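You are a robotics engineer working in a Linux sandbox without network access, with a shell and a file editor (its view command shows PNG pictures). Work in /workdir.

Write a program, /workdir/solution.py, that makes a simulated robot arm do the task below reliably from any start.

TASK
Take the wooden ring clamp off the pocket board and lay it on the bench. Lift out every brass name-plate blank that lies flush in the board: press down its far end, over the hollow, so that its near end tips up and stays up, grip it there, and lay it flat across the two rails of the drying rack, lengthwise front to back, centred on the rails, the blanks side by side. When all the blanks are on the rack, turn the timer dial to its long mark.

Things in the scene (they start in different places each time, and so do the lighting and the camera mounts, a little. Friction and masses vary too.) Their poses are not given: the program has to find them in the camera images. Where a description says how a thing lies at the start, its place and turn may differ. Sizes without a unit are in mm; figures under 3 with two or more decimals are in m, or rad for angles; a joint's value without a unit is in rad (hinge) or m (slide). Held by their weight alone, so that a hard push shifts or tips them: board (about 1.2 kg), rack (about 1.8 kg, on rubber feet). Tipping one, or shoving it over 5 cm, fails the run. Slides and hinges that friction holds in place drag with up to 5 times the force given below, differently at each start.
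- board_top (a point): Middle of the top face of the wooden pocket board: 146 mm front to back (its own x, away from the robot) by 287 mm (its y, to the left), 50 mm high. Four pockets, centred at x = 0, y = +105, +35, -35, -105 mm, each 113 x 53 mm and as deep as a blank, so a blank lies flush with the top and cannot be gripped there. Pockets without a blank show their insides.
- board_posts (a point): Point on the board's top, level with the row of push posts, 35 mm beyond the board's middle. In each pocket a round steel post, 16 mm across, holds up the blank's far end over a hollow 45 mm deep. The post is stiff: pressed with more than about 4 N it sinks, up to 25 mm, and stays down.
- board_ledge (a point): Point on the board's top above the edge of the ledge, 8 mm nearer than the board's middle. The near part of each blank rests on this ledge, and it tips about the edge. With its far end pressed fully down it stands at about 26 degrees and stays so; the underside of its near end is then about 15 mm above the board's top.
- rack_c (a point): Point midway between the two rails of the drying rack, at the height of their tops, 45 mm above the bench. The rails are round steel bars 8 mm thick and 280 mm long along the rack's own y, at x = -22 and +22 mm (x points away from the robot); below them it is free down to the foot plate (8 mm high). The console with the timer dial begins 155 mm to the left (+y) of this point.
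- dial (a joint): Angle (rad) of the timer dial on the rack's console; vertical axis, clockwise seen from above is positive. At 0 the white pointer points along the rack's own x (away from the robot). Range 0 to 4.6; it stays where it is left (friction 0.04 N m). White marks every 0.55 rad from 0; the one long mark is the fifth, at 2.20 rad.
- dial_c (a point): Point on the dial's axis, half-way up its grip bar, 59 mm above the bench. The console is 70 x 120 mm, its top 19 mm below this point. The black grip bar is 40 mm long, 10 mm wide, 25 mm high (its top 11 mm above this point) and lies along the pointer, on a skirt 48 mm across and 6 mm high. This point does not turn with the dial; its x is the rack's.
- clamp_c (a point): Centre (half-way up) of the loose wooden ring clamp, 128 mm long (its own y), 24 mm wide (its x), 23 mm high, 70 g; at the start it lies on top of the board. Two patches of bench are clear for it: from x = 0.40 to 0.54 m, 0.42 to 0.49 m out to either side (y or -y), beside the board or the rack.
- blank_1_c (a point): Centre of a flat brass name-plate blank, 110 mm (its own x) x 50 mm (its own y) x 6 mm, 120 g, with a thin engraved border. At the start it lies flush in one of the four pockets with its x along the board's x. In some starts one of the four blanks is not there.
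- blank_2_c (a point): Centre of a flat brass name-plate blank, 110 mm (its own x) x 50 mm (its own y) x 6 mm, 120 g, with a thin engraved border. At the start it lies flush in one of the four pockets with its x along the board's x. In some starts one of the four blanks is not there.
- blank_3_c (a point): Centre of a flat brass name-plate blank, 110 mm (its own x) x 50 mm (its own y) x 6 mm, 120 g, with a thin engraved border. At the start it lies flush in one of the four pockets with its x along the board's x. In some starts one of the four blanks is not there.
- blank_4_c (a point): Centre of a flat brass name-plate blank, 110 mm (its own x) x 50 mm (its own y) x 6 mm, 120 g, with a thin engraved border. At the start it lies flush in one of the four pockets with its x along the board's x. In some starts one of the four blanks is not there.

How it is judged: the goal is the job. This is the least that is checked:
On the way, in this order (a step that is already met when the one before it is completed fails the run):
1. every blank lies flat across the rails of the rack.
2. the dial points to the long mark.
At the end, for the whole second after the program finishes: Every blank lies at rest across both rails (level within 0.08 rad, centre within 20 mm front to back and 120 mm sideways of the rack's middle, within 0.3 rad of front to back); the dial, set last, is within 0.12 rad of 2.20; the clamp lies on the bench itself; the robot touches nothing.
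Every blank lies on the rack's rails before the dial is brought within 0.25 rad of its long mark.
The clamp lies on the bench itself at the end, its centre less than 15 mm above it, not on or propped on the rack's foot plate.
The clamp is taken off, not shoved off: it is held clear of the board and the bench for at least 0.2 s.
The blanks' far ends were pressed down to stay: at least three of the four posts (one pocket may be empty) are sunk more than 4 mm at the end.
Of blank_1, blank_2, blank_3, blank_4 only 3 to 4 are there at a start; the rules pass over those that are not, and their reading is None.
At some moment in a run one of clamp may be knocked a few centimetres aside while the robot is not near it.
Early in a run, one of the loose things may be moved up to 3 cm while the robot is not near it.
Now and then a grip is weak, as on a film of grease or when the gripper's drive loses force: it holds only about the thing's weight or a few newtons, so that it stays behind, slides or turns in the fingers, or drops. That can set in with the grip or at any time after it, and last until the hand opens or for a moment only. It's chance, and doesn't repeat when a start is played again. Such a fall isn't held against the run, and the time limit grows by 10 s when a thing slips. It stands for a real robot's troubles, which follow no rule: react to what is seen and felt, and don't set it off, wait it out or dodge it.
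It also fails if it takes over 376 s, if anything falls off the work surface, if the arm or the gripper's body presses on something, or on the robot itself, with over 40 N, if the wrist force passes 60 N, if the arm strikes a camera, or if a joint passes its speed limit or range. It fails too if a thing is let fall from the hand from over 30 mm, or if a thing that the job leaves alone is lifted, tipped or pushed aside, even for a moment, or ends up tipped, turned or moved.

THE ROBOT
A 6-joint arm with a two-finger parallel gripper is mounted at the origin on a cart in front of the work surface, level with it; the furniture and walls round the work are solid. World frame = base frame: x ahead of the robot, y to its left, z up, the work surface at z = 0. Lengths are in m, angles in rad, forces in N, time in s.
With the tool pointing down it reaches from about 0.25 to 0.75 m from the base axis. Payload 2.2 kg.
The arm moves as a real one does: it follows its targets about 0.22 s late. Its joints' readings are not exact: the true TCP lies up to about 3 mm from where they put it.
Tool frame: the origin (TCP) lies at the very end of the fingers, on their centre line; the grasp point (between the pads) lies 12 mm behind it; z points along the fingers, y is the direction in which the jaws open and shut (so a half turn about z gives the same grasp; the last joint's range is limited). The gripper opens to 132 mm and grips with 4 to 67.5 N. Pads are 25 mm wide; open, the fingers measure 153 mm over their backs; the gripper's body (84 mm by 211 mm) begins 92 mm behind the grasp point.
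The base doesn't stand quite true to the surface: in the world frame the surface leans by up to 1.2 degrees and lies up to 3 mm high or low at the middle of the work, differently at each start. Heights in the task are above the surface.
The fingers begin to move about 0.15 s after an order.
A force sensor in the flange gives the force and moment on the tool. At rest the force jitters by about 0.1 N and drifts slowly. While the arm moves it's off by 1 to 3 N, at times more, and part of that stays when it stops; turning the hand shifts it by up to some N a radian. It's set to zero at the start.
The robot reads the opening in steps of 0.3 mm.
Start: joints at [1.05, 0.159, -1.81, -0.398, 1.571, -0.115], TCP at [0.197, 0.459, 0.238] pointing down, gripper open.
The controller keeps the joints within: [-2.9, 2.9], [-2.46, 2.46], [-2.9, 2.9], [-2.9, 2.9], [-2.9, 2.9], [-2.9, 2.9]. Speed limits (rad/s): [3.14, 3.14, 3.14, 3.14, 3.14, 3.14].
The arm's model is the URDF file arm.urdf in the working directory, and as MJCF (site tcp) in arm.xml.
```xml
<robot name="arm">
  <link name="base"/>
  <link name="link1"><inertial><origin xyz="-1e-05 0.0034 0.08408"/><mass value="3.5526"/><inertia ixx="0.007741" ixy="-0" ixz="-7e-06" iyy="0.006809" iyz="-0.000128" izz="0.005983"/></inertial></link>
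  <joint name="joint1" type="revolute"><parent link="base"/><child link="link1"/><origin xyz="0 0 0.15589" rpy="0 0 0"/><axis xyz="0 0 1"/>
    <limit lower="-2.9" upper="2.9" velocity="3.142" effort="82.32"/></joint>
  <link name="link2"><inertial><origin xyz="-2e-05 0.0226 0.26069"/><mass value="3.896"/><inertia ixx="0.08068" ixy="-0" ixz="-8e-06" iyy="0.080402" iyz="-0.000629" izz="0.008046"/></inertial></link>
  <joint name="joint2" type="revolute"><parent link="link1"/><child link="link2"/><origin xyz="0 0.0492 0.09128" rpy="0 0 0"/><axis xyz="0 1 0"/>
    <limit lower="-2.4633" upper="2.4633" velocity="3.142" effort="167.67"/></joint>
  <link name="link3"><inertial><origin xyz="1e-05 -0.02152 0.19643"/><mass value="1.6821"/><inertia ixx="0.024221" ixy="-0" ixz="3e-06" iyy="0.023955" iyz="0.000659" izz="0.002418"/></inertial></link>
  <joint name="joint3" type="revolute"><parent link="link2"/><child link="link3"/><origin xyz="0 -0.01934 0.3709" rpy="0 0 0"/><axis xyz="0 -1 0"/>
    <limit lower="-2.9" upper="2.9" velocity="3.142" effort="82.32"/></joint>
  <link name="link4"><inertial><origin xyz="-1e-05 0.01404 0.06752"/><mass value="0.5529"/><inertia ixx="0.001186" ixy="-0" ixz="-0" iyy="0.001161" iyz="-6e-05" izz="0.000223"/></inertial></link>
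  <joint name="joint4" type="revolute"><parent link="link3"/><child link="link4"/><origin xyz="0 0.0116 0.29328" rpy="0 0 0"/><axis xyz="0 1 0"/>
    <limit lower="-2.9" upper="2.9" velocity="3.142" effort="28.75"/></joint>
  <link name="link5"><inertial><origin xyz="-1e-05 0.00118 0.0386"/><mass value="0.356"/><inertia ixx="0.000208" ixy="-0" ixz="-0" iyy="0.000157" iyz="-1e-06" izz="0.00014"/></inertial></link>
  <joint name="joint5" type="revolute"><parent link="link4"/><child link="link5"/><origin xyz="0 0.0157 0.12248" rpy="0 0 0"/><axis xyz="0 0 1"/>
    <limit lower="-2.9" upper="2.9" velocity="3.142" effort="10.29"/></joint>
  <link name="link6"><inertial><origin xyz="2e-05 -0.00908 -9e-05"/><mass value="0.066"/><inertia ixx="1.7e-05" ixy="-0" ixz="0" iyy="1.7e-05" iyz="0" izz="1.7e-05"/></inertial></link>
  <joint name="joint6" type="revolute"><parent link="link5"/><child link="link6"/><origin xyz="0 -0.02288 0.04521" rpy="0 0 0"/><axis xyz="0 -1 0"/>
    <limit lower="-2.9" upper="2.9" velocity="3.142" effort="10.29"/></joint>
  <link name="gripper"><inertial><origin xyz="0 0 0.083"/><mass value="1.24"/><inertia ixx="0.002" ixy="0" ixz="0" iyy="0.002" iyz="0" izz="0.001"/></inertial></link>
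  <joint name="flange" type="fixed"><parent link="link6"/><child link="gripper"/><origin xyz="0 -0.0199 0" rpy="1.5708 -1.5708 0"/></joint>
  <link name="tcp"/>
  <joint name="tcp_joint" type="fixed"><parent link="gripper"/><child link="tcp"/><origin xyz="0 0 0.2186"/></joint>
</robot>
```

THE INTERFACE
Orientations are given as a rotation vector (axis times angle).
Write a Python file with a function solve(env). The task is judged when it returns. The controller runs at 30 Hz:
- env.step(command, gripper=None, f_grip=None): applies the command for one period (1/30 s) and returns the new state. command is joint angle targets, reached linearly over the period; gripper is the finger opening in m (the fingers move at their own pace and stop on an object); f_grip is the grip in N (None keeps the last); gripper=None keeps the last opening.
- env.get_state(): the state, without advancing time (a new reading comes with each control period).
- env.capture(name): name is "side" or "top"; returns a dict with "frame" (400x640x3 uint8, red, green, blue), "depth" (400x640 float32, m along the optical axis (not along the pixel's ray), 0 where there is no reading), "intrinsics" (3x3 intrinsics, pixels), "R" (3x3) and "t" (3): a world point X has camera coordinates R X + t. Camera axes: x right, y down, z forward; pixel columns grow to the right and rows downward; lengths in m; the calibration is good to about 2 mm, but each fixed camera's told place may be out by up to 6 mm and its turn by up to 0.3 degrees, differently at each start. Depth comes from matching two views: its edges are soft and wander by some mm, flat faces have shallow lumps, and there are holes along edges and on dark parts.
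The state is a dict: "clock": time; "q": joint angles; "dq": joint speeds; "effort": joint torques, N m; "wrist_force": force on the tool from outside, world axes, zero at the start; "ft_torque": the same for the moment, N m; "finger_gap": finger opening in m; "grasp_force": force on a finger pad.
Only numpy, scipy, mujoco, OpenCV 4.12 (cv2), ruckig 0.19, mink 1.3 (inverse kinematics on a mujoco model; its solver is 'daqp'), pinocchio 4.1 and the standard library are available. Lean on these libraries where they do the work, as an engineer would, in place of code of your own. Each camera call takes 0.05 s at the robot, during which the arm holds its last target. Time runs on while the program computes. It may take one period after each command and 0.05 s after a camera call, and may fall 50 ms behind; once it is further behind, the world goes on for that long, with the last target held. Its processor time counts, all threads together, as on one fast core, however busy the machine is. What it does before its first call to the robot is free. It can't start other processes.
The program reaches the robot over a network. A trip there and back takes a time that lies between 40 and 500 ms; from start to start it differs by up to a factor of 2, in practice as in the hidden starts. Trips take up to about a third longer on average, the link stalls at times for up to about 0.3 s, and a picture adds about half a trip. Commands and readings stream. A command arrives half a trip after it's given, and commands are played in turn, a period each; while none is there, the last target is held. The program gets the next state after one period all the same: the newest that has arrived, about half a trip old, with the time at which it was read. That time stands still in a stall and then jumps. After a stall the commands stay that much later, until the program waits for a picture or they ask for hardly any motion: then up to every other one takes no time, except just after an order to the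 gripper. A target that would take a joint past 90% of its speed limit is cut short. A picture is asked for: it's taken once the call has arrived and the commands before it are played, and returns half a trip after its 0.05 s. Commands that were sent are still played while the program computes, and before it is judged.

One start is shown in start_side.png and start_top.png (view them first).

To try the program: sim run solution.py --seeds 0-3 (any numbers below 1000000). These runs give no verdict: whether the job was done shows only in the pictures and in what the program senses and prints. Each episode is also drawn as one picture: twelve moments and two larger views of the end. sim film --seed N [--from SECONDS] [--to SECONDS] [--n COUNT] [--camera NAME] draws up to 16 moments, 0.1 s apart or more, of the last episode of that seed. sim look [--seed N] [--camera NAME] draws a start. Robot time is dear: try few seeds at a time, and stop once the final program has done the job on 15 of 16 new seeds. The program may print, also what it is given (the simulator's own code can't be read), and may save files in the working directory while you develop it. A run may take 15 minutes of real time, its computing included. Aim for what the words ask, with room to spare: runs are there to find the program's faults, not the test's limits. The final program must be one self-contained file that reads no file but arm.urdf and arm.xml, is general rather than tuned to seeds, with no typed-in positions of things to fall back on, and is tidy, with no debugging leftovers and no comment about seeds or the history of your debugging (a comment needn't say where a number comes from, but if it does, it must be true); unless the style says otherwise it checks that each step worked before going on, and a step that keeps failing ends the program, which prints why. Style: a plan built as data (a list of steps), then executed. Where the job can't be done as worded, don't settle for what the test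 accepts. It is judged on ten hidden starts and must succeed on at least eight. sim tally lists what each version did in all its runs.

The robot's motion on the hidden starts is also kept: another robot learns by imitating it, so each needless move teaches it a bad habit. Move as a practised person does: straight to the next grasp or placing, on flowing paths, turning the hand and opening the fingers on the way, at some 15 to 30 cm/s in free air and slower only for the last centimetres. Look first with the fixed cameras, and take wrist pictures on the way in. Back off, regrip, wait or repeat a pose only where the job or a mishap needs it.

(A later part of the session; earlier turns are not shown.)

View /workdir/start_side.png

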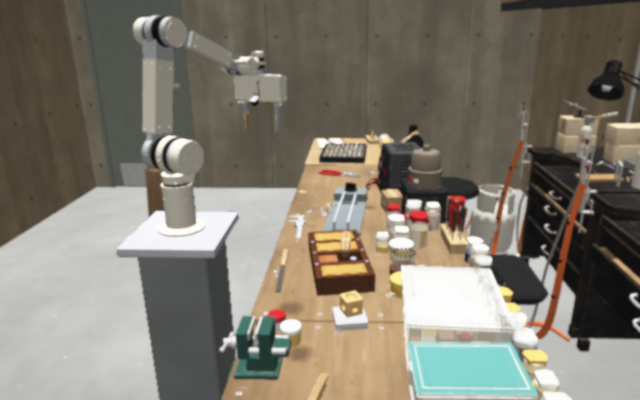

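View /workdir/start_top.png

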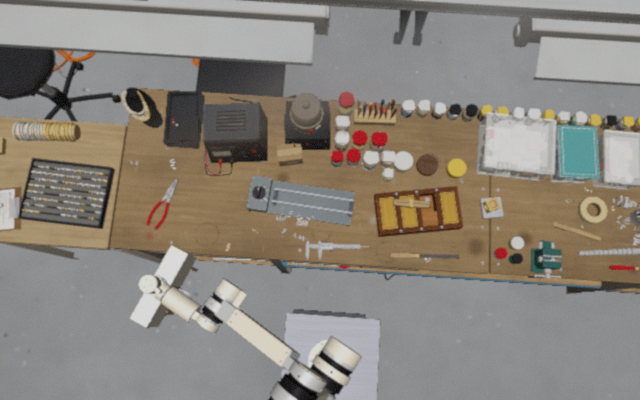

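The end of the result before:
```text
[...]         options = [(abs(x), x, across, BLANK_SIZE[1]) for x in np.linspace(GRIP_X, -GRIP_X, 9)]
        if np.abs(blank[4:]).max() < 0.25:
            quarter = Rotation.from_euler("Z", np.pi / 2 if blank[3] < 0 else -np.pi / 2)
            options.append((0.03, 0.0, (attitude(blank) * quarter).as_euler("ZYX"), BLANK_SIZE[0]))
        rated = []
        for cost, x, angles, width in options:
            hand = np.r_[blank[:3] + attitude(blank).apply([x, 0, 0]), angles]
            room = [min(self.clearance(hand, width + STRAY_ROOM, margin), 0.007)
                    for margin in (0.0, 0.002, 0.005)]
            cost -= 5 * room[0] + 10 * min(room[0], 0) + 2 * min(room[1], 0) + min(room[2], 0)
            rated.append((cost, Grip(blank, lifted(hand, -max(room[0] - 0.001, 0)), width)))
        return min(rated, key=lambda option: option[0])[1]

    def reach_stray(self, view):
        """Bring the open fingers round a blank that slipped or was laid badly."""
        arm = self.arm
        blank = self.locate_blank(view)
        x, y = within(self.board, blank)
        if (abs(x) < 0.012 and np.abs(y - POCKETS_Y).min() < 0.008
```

```bash
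cd /workdir; python - <<'E'
from dev.ed import *
rep("            candidates.append((REACH.draw(view, new * level, rest + CLAMP_HIGH) * off_board, rest, change))","            fallen = REACH.draw(view, new * level, rest + CLAMP_HIGH) * off_board\n            candidates.append((fallen, rest, change))")
rep("for y in self.flush] + [part(self.rack, 0, y) for y in self.filled]","for y in self.flush]\n        known += [part(self.rack, 0, y) for y in self.filled]")
rep("SKIRT_TOP + 0.008) for angle in","SKIRT_TOP + 0.008)\n                        for angle in")
rep("                return True\n            self.tick()\n        return False","                return\n            self.tick()")
s=open('dev/wrap.py').read().replace("s.gap=r['finger_gap']\n","s.gap=r['finger_gap']\n            if s.held and s.gap<.015 and 'dial' in INJECT:INJECT[s.n]=INJECT.pop('dial')\n");open('dev/wrap.py','w').write(s)
E
./go 14-15 "{2:('weak',3.1,3.5),'dial':('weak',.5,19)}"; wc -l solution.py
```

```text
seed 14: ran (61.85 s, 0.82 s of it while the program computed)
  peaks : {'wrist_N': 21.26, 'joint_speed': 0.39}
  printed:
    turn the dial to its long mark, attempt 1: the dial stands at 2.15 rad
    done
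    clamp[ 0.54  -0.304  0.321  0.05 ]; clamp[ 0.539 -0.302  0.311  0.05 ]; t11 z=9.9; t15 z=51.8; depth=10.2; droop=0; t23 z=49.1; t26 z=50.3; depth=10.4; droop=2; t34 z=43.0; t38 z=50.4; depth=10.8; droop=0; t46 z=44.2; t55 back dial=2.15 rack[0.5653 0.0515 0.0556] board[-0.0007  0.0013 -0.0188]; t60 back dial=2.19 rack[0.5648 0.0519 0.0601] board[-0.0007  0.0013 -0.0188]
    saved data/r_54791.pkl
seed 15: ran (68.17 s, 0.71 s of it while the program computed)
  peaks : {'wrist_N': 22.29, 'joint_speed': 0.42}
  printed:
    turn the dial to its long mark, attempt 1: the dial stands at 2.20 rad
    done
    clamp[0.537 0.301 0.056 0.05 ]; clamp[0.537 0.301 0.057 0.05 ]; t11 z=12.3; t17 z=47.8; depth=9.7; droop=0; t25 z=65.9; t30 z=49.6; depth=10.0; droop=0; t39 z=45.5; t44 z=49.9; depth=9.8; droop=2; t53 z=42.8; t61 back dial=2.20 rack[ 0.524  -0.127  -0.0275] board[0.0002 0.0003 0.0045]; t67 back dial=2.18 rack[ 0.5228 -0.126  -0.0164] board[0.0002 0.0003 0.0045]
    saved data/r_46770.pkl
seed 14 drawn, picture: /workdir/pics/film_48_14.png
seed 15 drawn, picture: /workdir/pics/film_48_15.png
2 run
1148 solution.py
```

```bash
cd /workdir; python - <<'E'
from dev.ed import *
rep("        if pried_open or abs(self.dial","        if pried_open:\n            raise StepFailed(\"the grip gave way during the turn\")\n        if abs(self.dial")
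E
sim run solution.py --seeds 100-107 --film | sed 's/(forces smoothed.*limit)//'
```

```text
seed 100: ran (70.46 s, 0.68 s of it while the program computed)
  peaks : {'wrist_N': 19.57, 'joint_speed': 0.47}
  printed:
    done
seed 101: ran (60.43 s, 0.65 s of it while the program computed)
  peaks : {'wrist_N': 24.42, 'joint_speed': 0.39}
  printed:
    done
seed 102: ran (58.8 s, 0.63 s of it while the program computed)
  peaks : {'wrist_N': 25.23, 'joint_speed': 0.5}
  printed:
    done
seed 103: ran (66.2 s, 0.88 s of it while the program computed)
  peaks : {'wrist_N': 26.78, 'joint_speed': 0.39}
  printed:
    lay the clamp on the bench, attempt 1: the clamp slipped from the fingers
    done
seed 104: ran (71.73 s, 0.56 s of it while the program computed)
  peaks : {'wrist_N': 22.2, 'joint_speed': 0.49}
  printed:
    done
seed 105: ran (71.0 s, 0.64 s of it while the program computed)
  peaks : {'wrist_N': 27.54, 'joint_speed': 0.48}
  printed:
    done
seed 106: ran (60.65 s, 0.58 s of it while the program computed)
  peaks : {'wrist_N': 24.71, 'joint_speed': 0.39}
  printed:
    done
seed 107: ran (67.61 s, 0.61 s of it while the program computed)
  peaks : {'wrist_N': 21.85, 'joint_speed': 0.46}
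  printed:
    done
seed 100 drawn, picture: /workdir/pics/film_56_100.png
seed 101 drawn, picture: /workdir/pics/film_56_101.png
seed 102 drawn, picture: /workdir/pics/film_56_102.png
seed 103 drawn, picture: /workdir/pics/film_56_103.png
seed 104 drawn, picture: /workdir/pics/film_56_104.png
seed 105 drawn, picture: /workdir/pics/film_56_105.png
seed 106 drawn, picture: /workdir/pics/film_56_106.png
seed 107 drawn, picture: /workdir/pics/film_56_107.png
8 run
```

```bash
cd /workdir; cat > dev/ends.py <<'E'
import cv2,glob,sys,numpy as np
o=[]
for s in range(int(sys.argv[1]),int(sys.argv[1])+8):
    im=cv2.imread(sorted(glob.glob(f'pics/film_*_{s}.png'))[-1])[675:]
    a=np.hstack([cv2.resize(im[165:305,130:500],None,fx=2,fy=2,interpolation=cv2.INTER_CUBIC),cv2.resize(im[185:365,830:970],(218,280),interpolation=cv2.INTER_CUBIC)]);cv2.putText(a,str(s),(5,25),0,.8,(0,255,0),2);o.append(a)
cv2.imwrite('pics/a.png',np.vstack([np.hstack(o[k:k+2]) for k in range(0,8,2)]))
E
python dev/ends.py 100
```

View /workdir/pics/a.png

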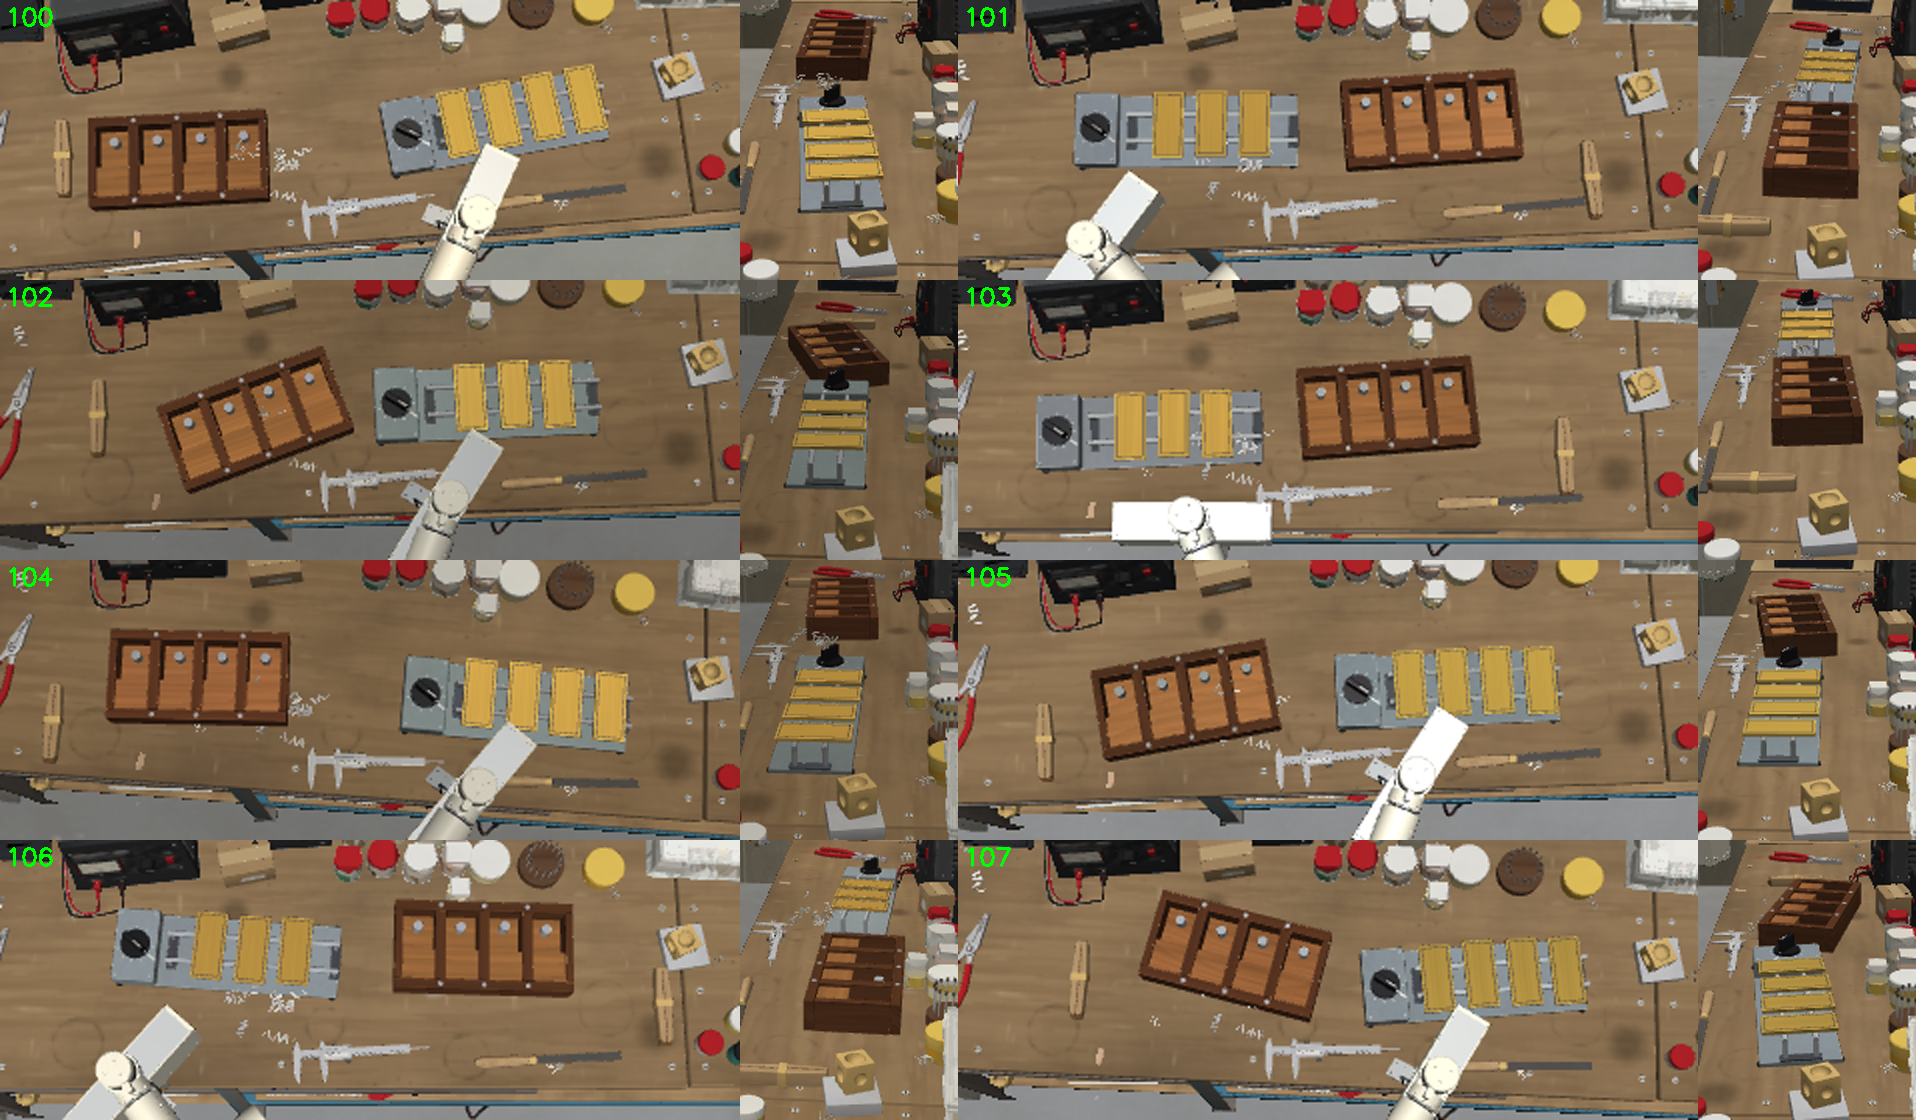

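```bash
cd /workdir; sim run solution.py --seeds 108-115 --film | sed 's/(forces smoothed.*limit)//' | grep -v drawn; python dev/ends.py 108; sim tally | tail -8
```

View /workdir/pics/a.png

```text
seed 108: ran (65.41 s, 0.91 s of it while the program computed)
  peaks : {'wrist_N': 21.78, 'joint_speed': 0.39}
  printed:
    lay blank 3 on the rack, attempt 1: the blank slipped from the fingers
    done
seed 109: ran (77.84 s, 0.56 s of it while the program computed)
  peaks : {'wrist_N': 21.35, 'joint_speed': 0.54}
  printed:
    done
seed 110: ran (72.43 s, 0.58 s of it while the program computed)
  peaks : {'wrist_N': 28.64, 'joint_speed': 0.39}
  printed:
    done
seed 111: ran (57.31 s, 0.61 s of it while the program computed)
  peaks : {'wrist_N': 22.47, 'joint_speed': 0.47}
  printed:
    done
seed 112: ran (78.33 s, 1.11 s of it while the program computed)
  peaks : {'wrist_N': 22.71, 'joint_speed': 0.47}
  printed:
    lay blank 2 on the rack, attempt 1: the blank slipped from the fingers
    done
seed 113: ran (59.65 s, 0.64 s of it while the program computed)
  peaks : {'wrist_N': 25.93, 'joint_speed': 0.45}
  printed:
    done
seed 114: ran (69.76 s, 0.55 s of it while the program computed)
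  peaks : {'wrist_N': 23.42, 'joint_speed': 0.4}
  printed:
    done
seed 115: ran (73.37 s, 0.53 s of it while the program computed)
  peaks : {'wrist_N': 20.04, 'joint_speed': 0.39}
  printed:
    done
8 run
version 5, dev/run.py: 4 runs, on seeds 0-3; peak wrist force 32 N, highest fall 3 mm, largest shift of a thing to be left alone 38 mm
version 6, dev/run.py: 1 runs, on seeds 1; peak wrist force 25 N, highest fall 62 mm, largest shift of a thing to be left alone 16 mm
version 7, dev/run.py: 2 runs, on seeds 6-7; peak wrist force 64 N, highest fall 77 mm, largest shift of a thing to be left alone 2 mm
version 8, dev/grab.py: 24 runs, on seeds 8-31; peak wrist force 0 N, highest fall 0 mm, largest shift of a thing to be left alone 0 mm
version 9, dev/run.py: 4 runs, on seeds 6-9; peak wrist force 52 N, highest fall 131 mm, largest shift of a thing to be left alone 7 mm
version 10, dev/run.py: 4 runs, on seeds 9-12; peak wrist force 43 N, highest fall 128 mm, largest shift of a thing to be left alone 19 mm
version 11, dev/run.py: 2 runs, on seeds 14-15; peak wrist force 22 N, highest fall 2 mm, largest shift of a thing to be left alone 4 mm
version 12, solution.py as it stands: 16 runs, on seeds 100-115; peak wrist force 29 N, highest fall 14 mm, largest shift of a thing to be left alone 15 mm
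```

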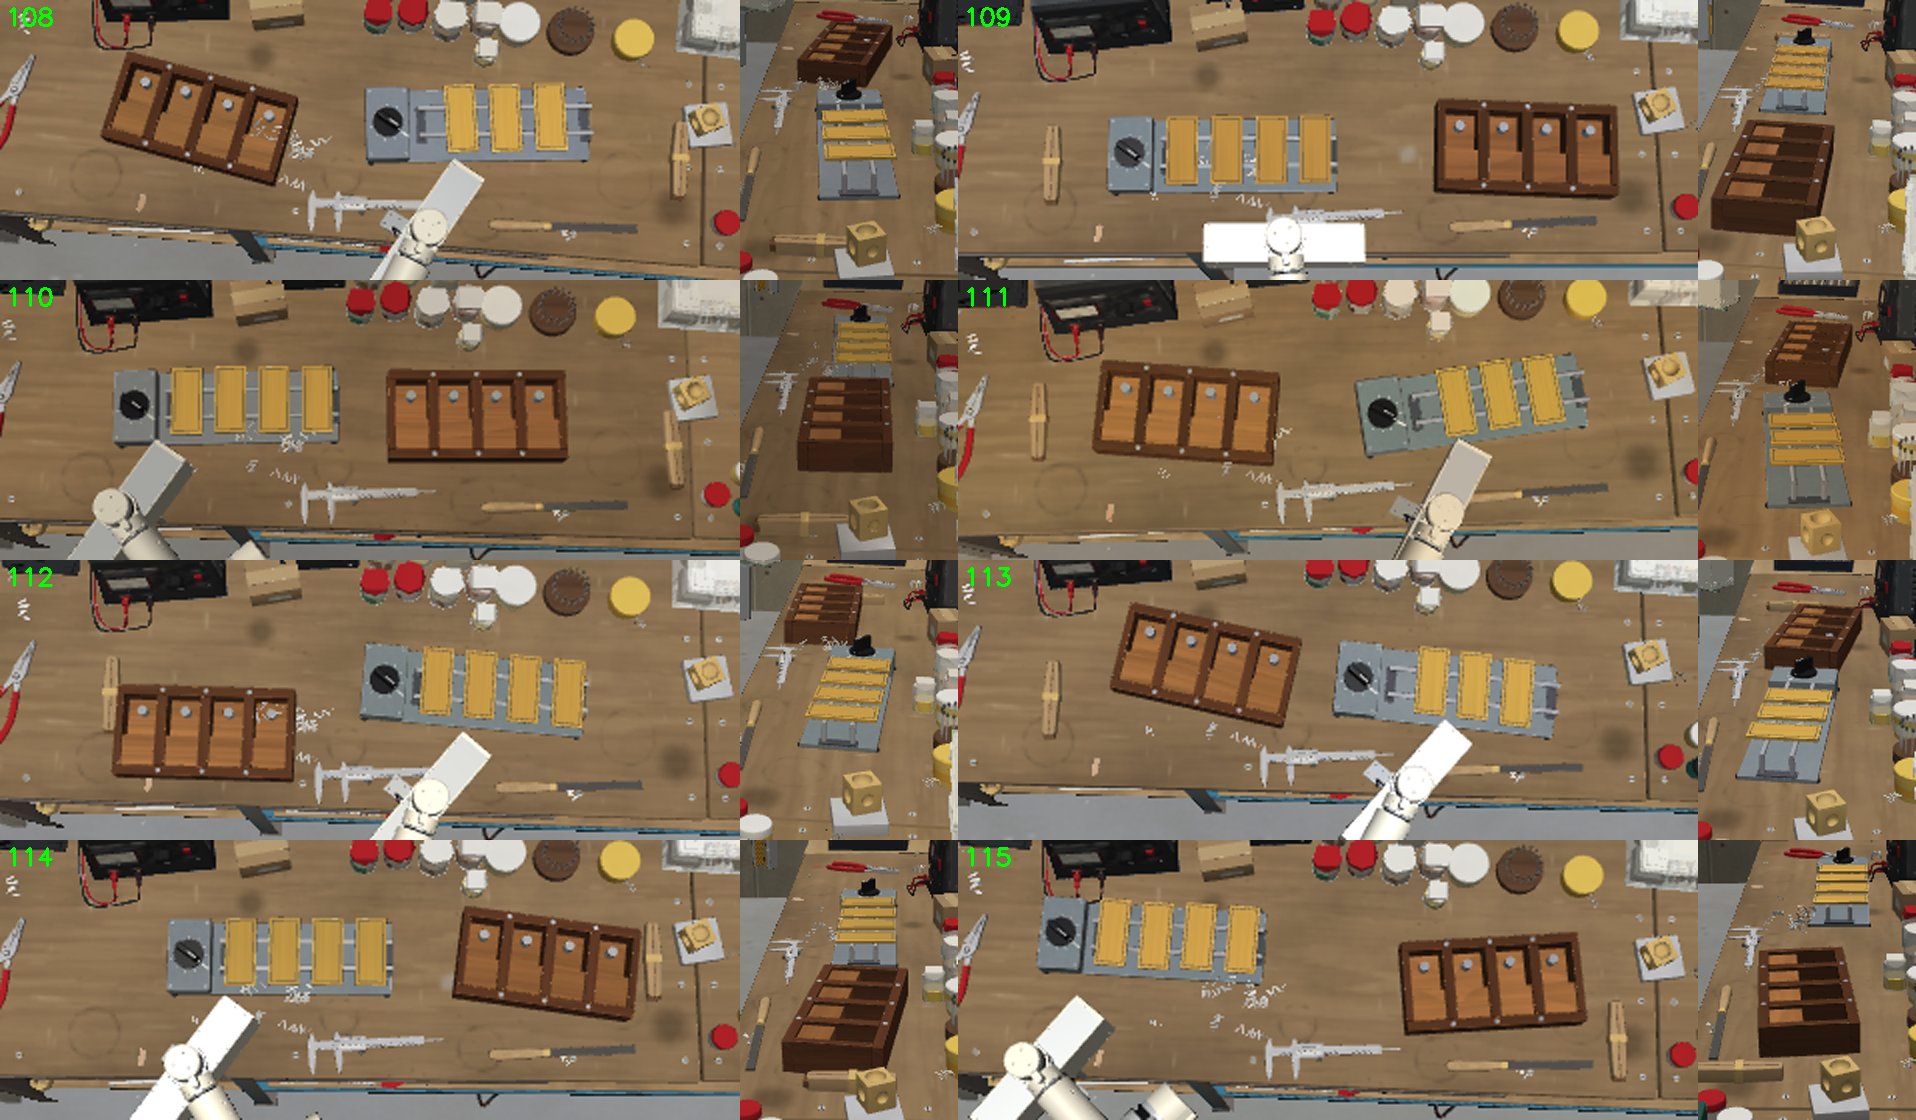

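```bash
cd /workdir; for s in 108 110; do for a in "top 19" "top 64" "side 64"; do set -- $a; sim film --seed $s --from $2 --to $2 --n 1 --camera $1; done; done | cut -d' ' -f2 > o; python - <<'E'
import cv2,numpy as np
I=[cv2.imread(f) for f in open('o').read().split()]
I=[cv2.resize(i[290:400,220:350] if k%3==2 else i[185:295,400:530],None,fx=4,fy=4,interpolation=cv2.INTER_CUBIC) for k,i in enumerate(I)]
cv2.imwrite('pics/a.png',np.vstack([np.hstack(I[:3]),np.hstack(I[3:])]))
E
grep -n -i "seed\|pickle\|open(" solution.py; sim tally | head -6
```

View /workdir/pics/a.png

```text
version 1, dev/grab.py: 4 runs, on seeds 0-3; peak wrist force 0 N, highest fall 0 mm, largest shift of a thing to be left alone 0 mm
version 2, dev/probe.py: 1 runs, on seeds 4; peak wrist force 1 N, highest fall 0 mm, largest shift of a thing to be left alone 0 mm
version 3, dev/run.py: 1 runs, on seeds 4; peak wrist force 32 N, highest fall 2 mm, largest shift of a thing to be left alone 3 mm
version 4, dev/run.py: 1 runs, on seeds 5; peak wrist force 41 N, highest fall 0 mm, largest shift of a thing to be left alone 10 mm
version 5, dev/run.py: 4 runs, on seeds 0-3; peak wrist force 32 N, highest fall 3 mm, largest shift of a thing to be left alone 38 mm
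version 6, dev/run.py: 1 runs, on seeds 1; peak wrist force 25 N, highest fall 62 mm, largest shift of a thing to be left alone 16 mm
```

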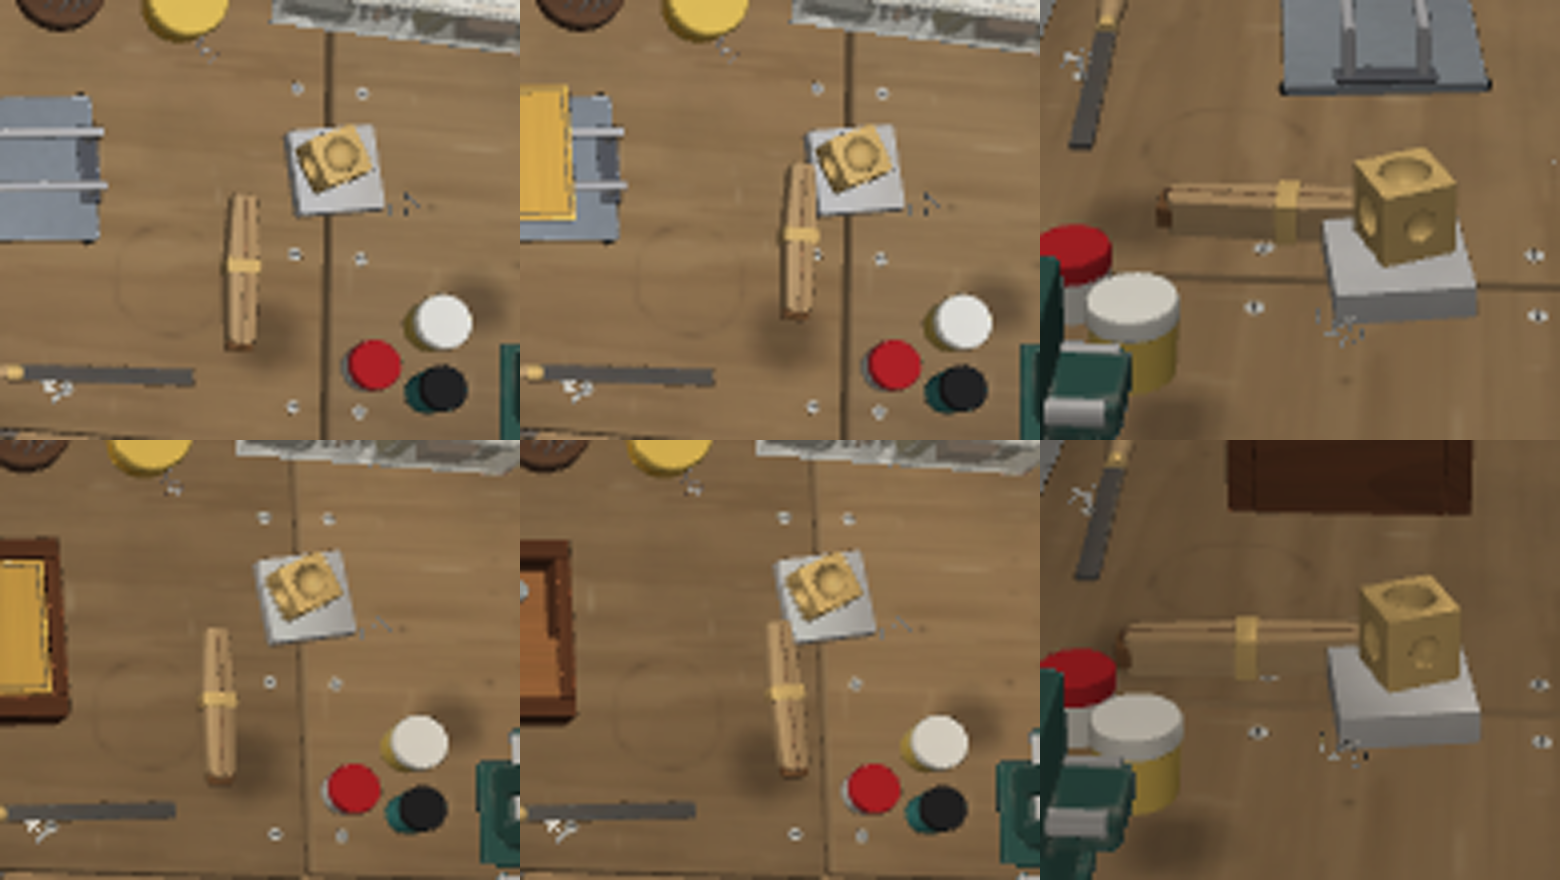

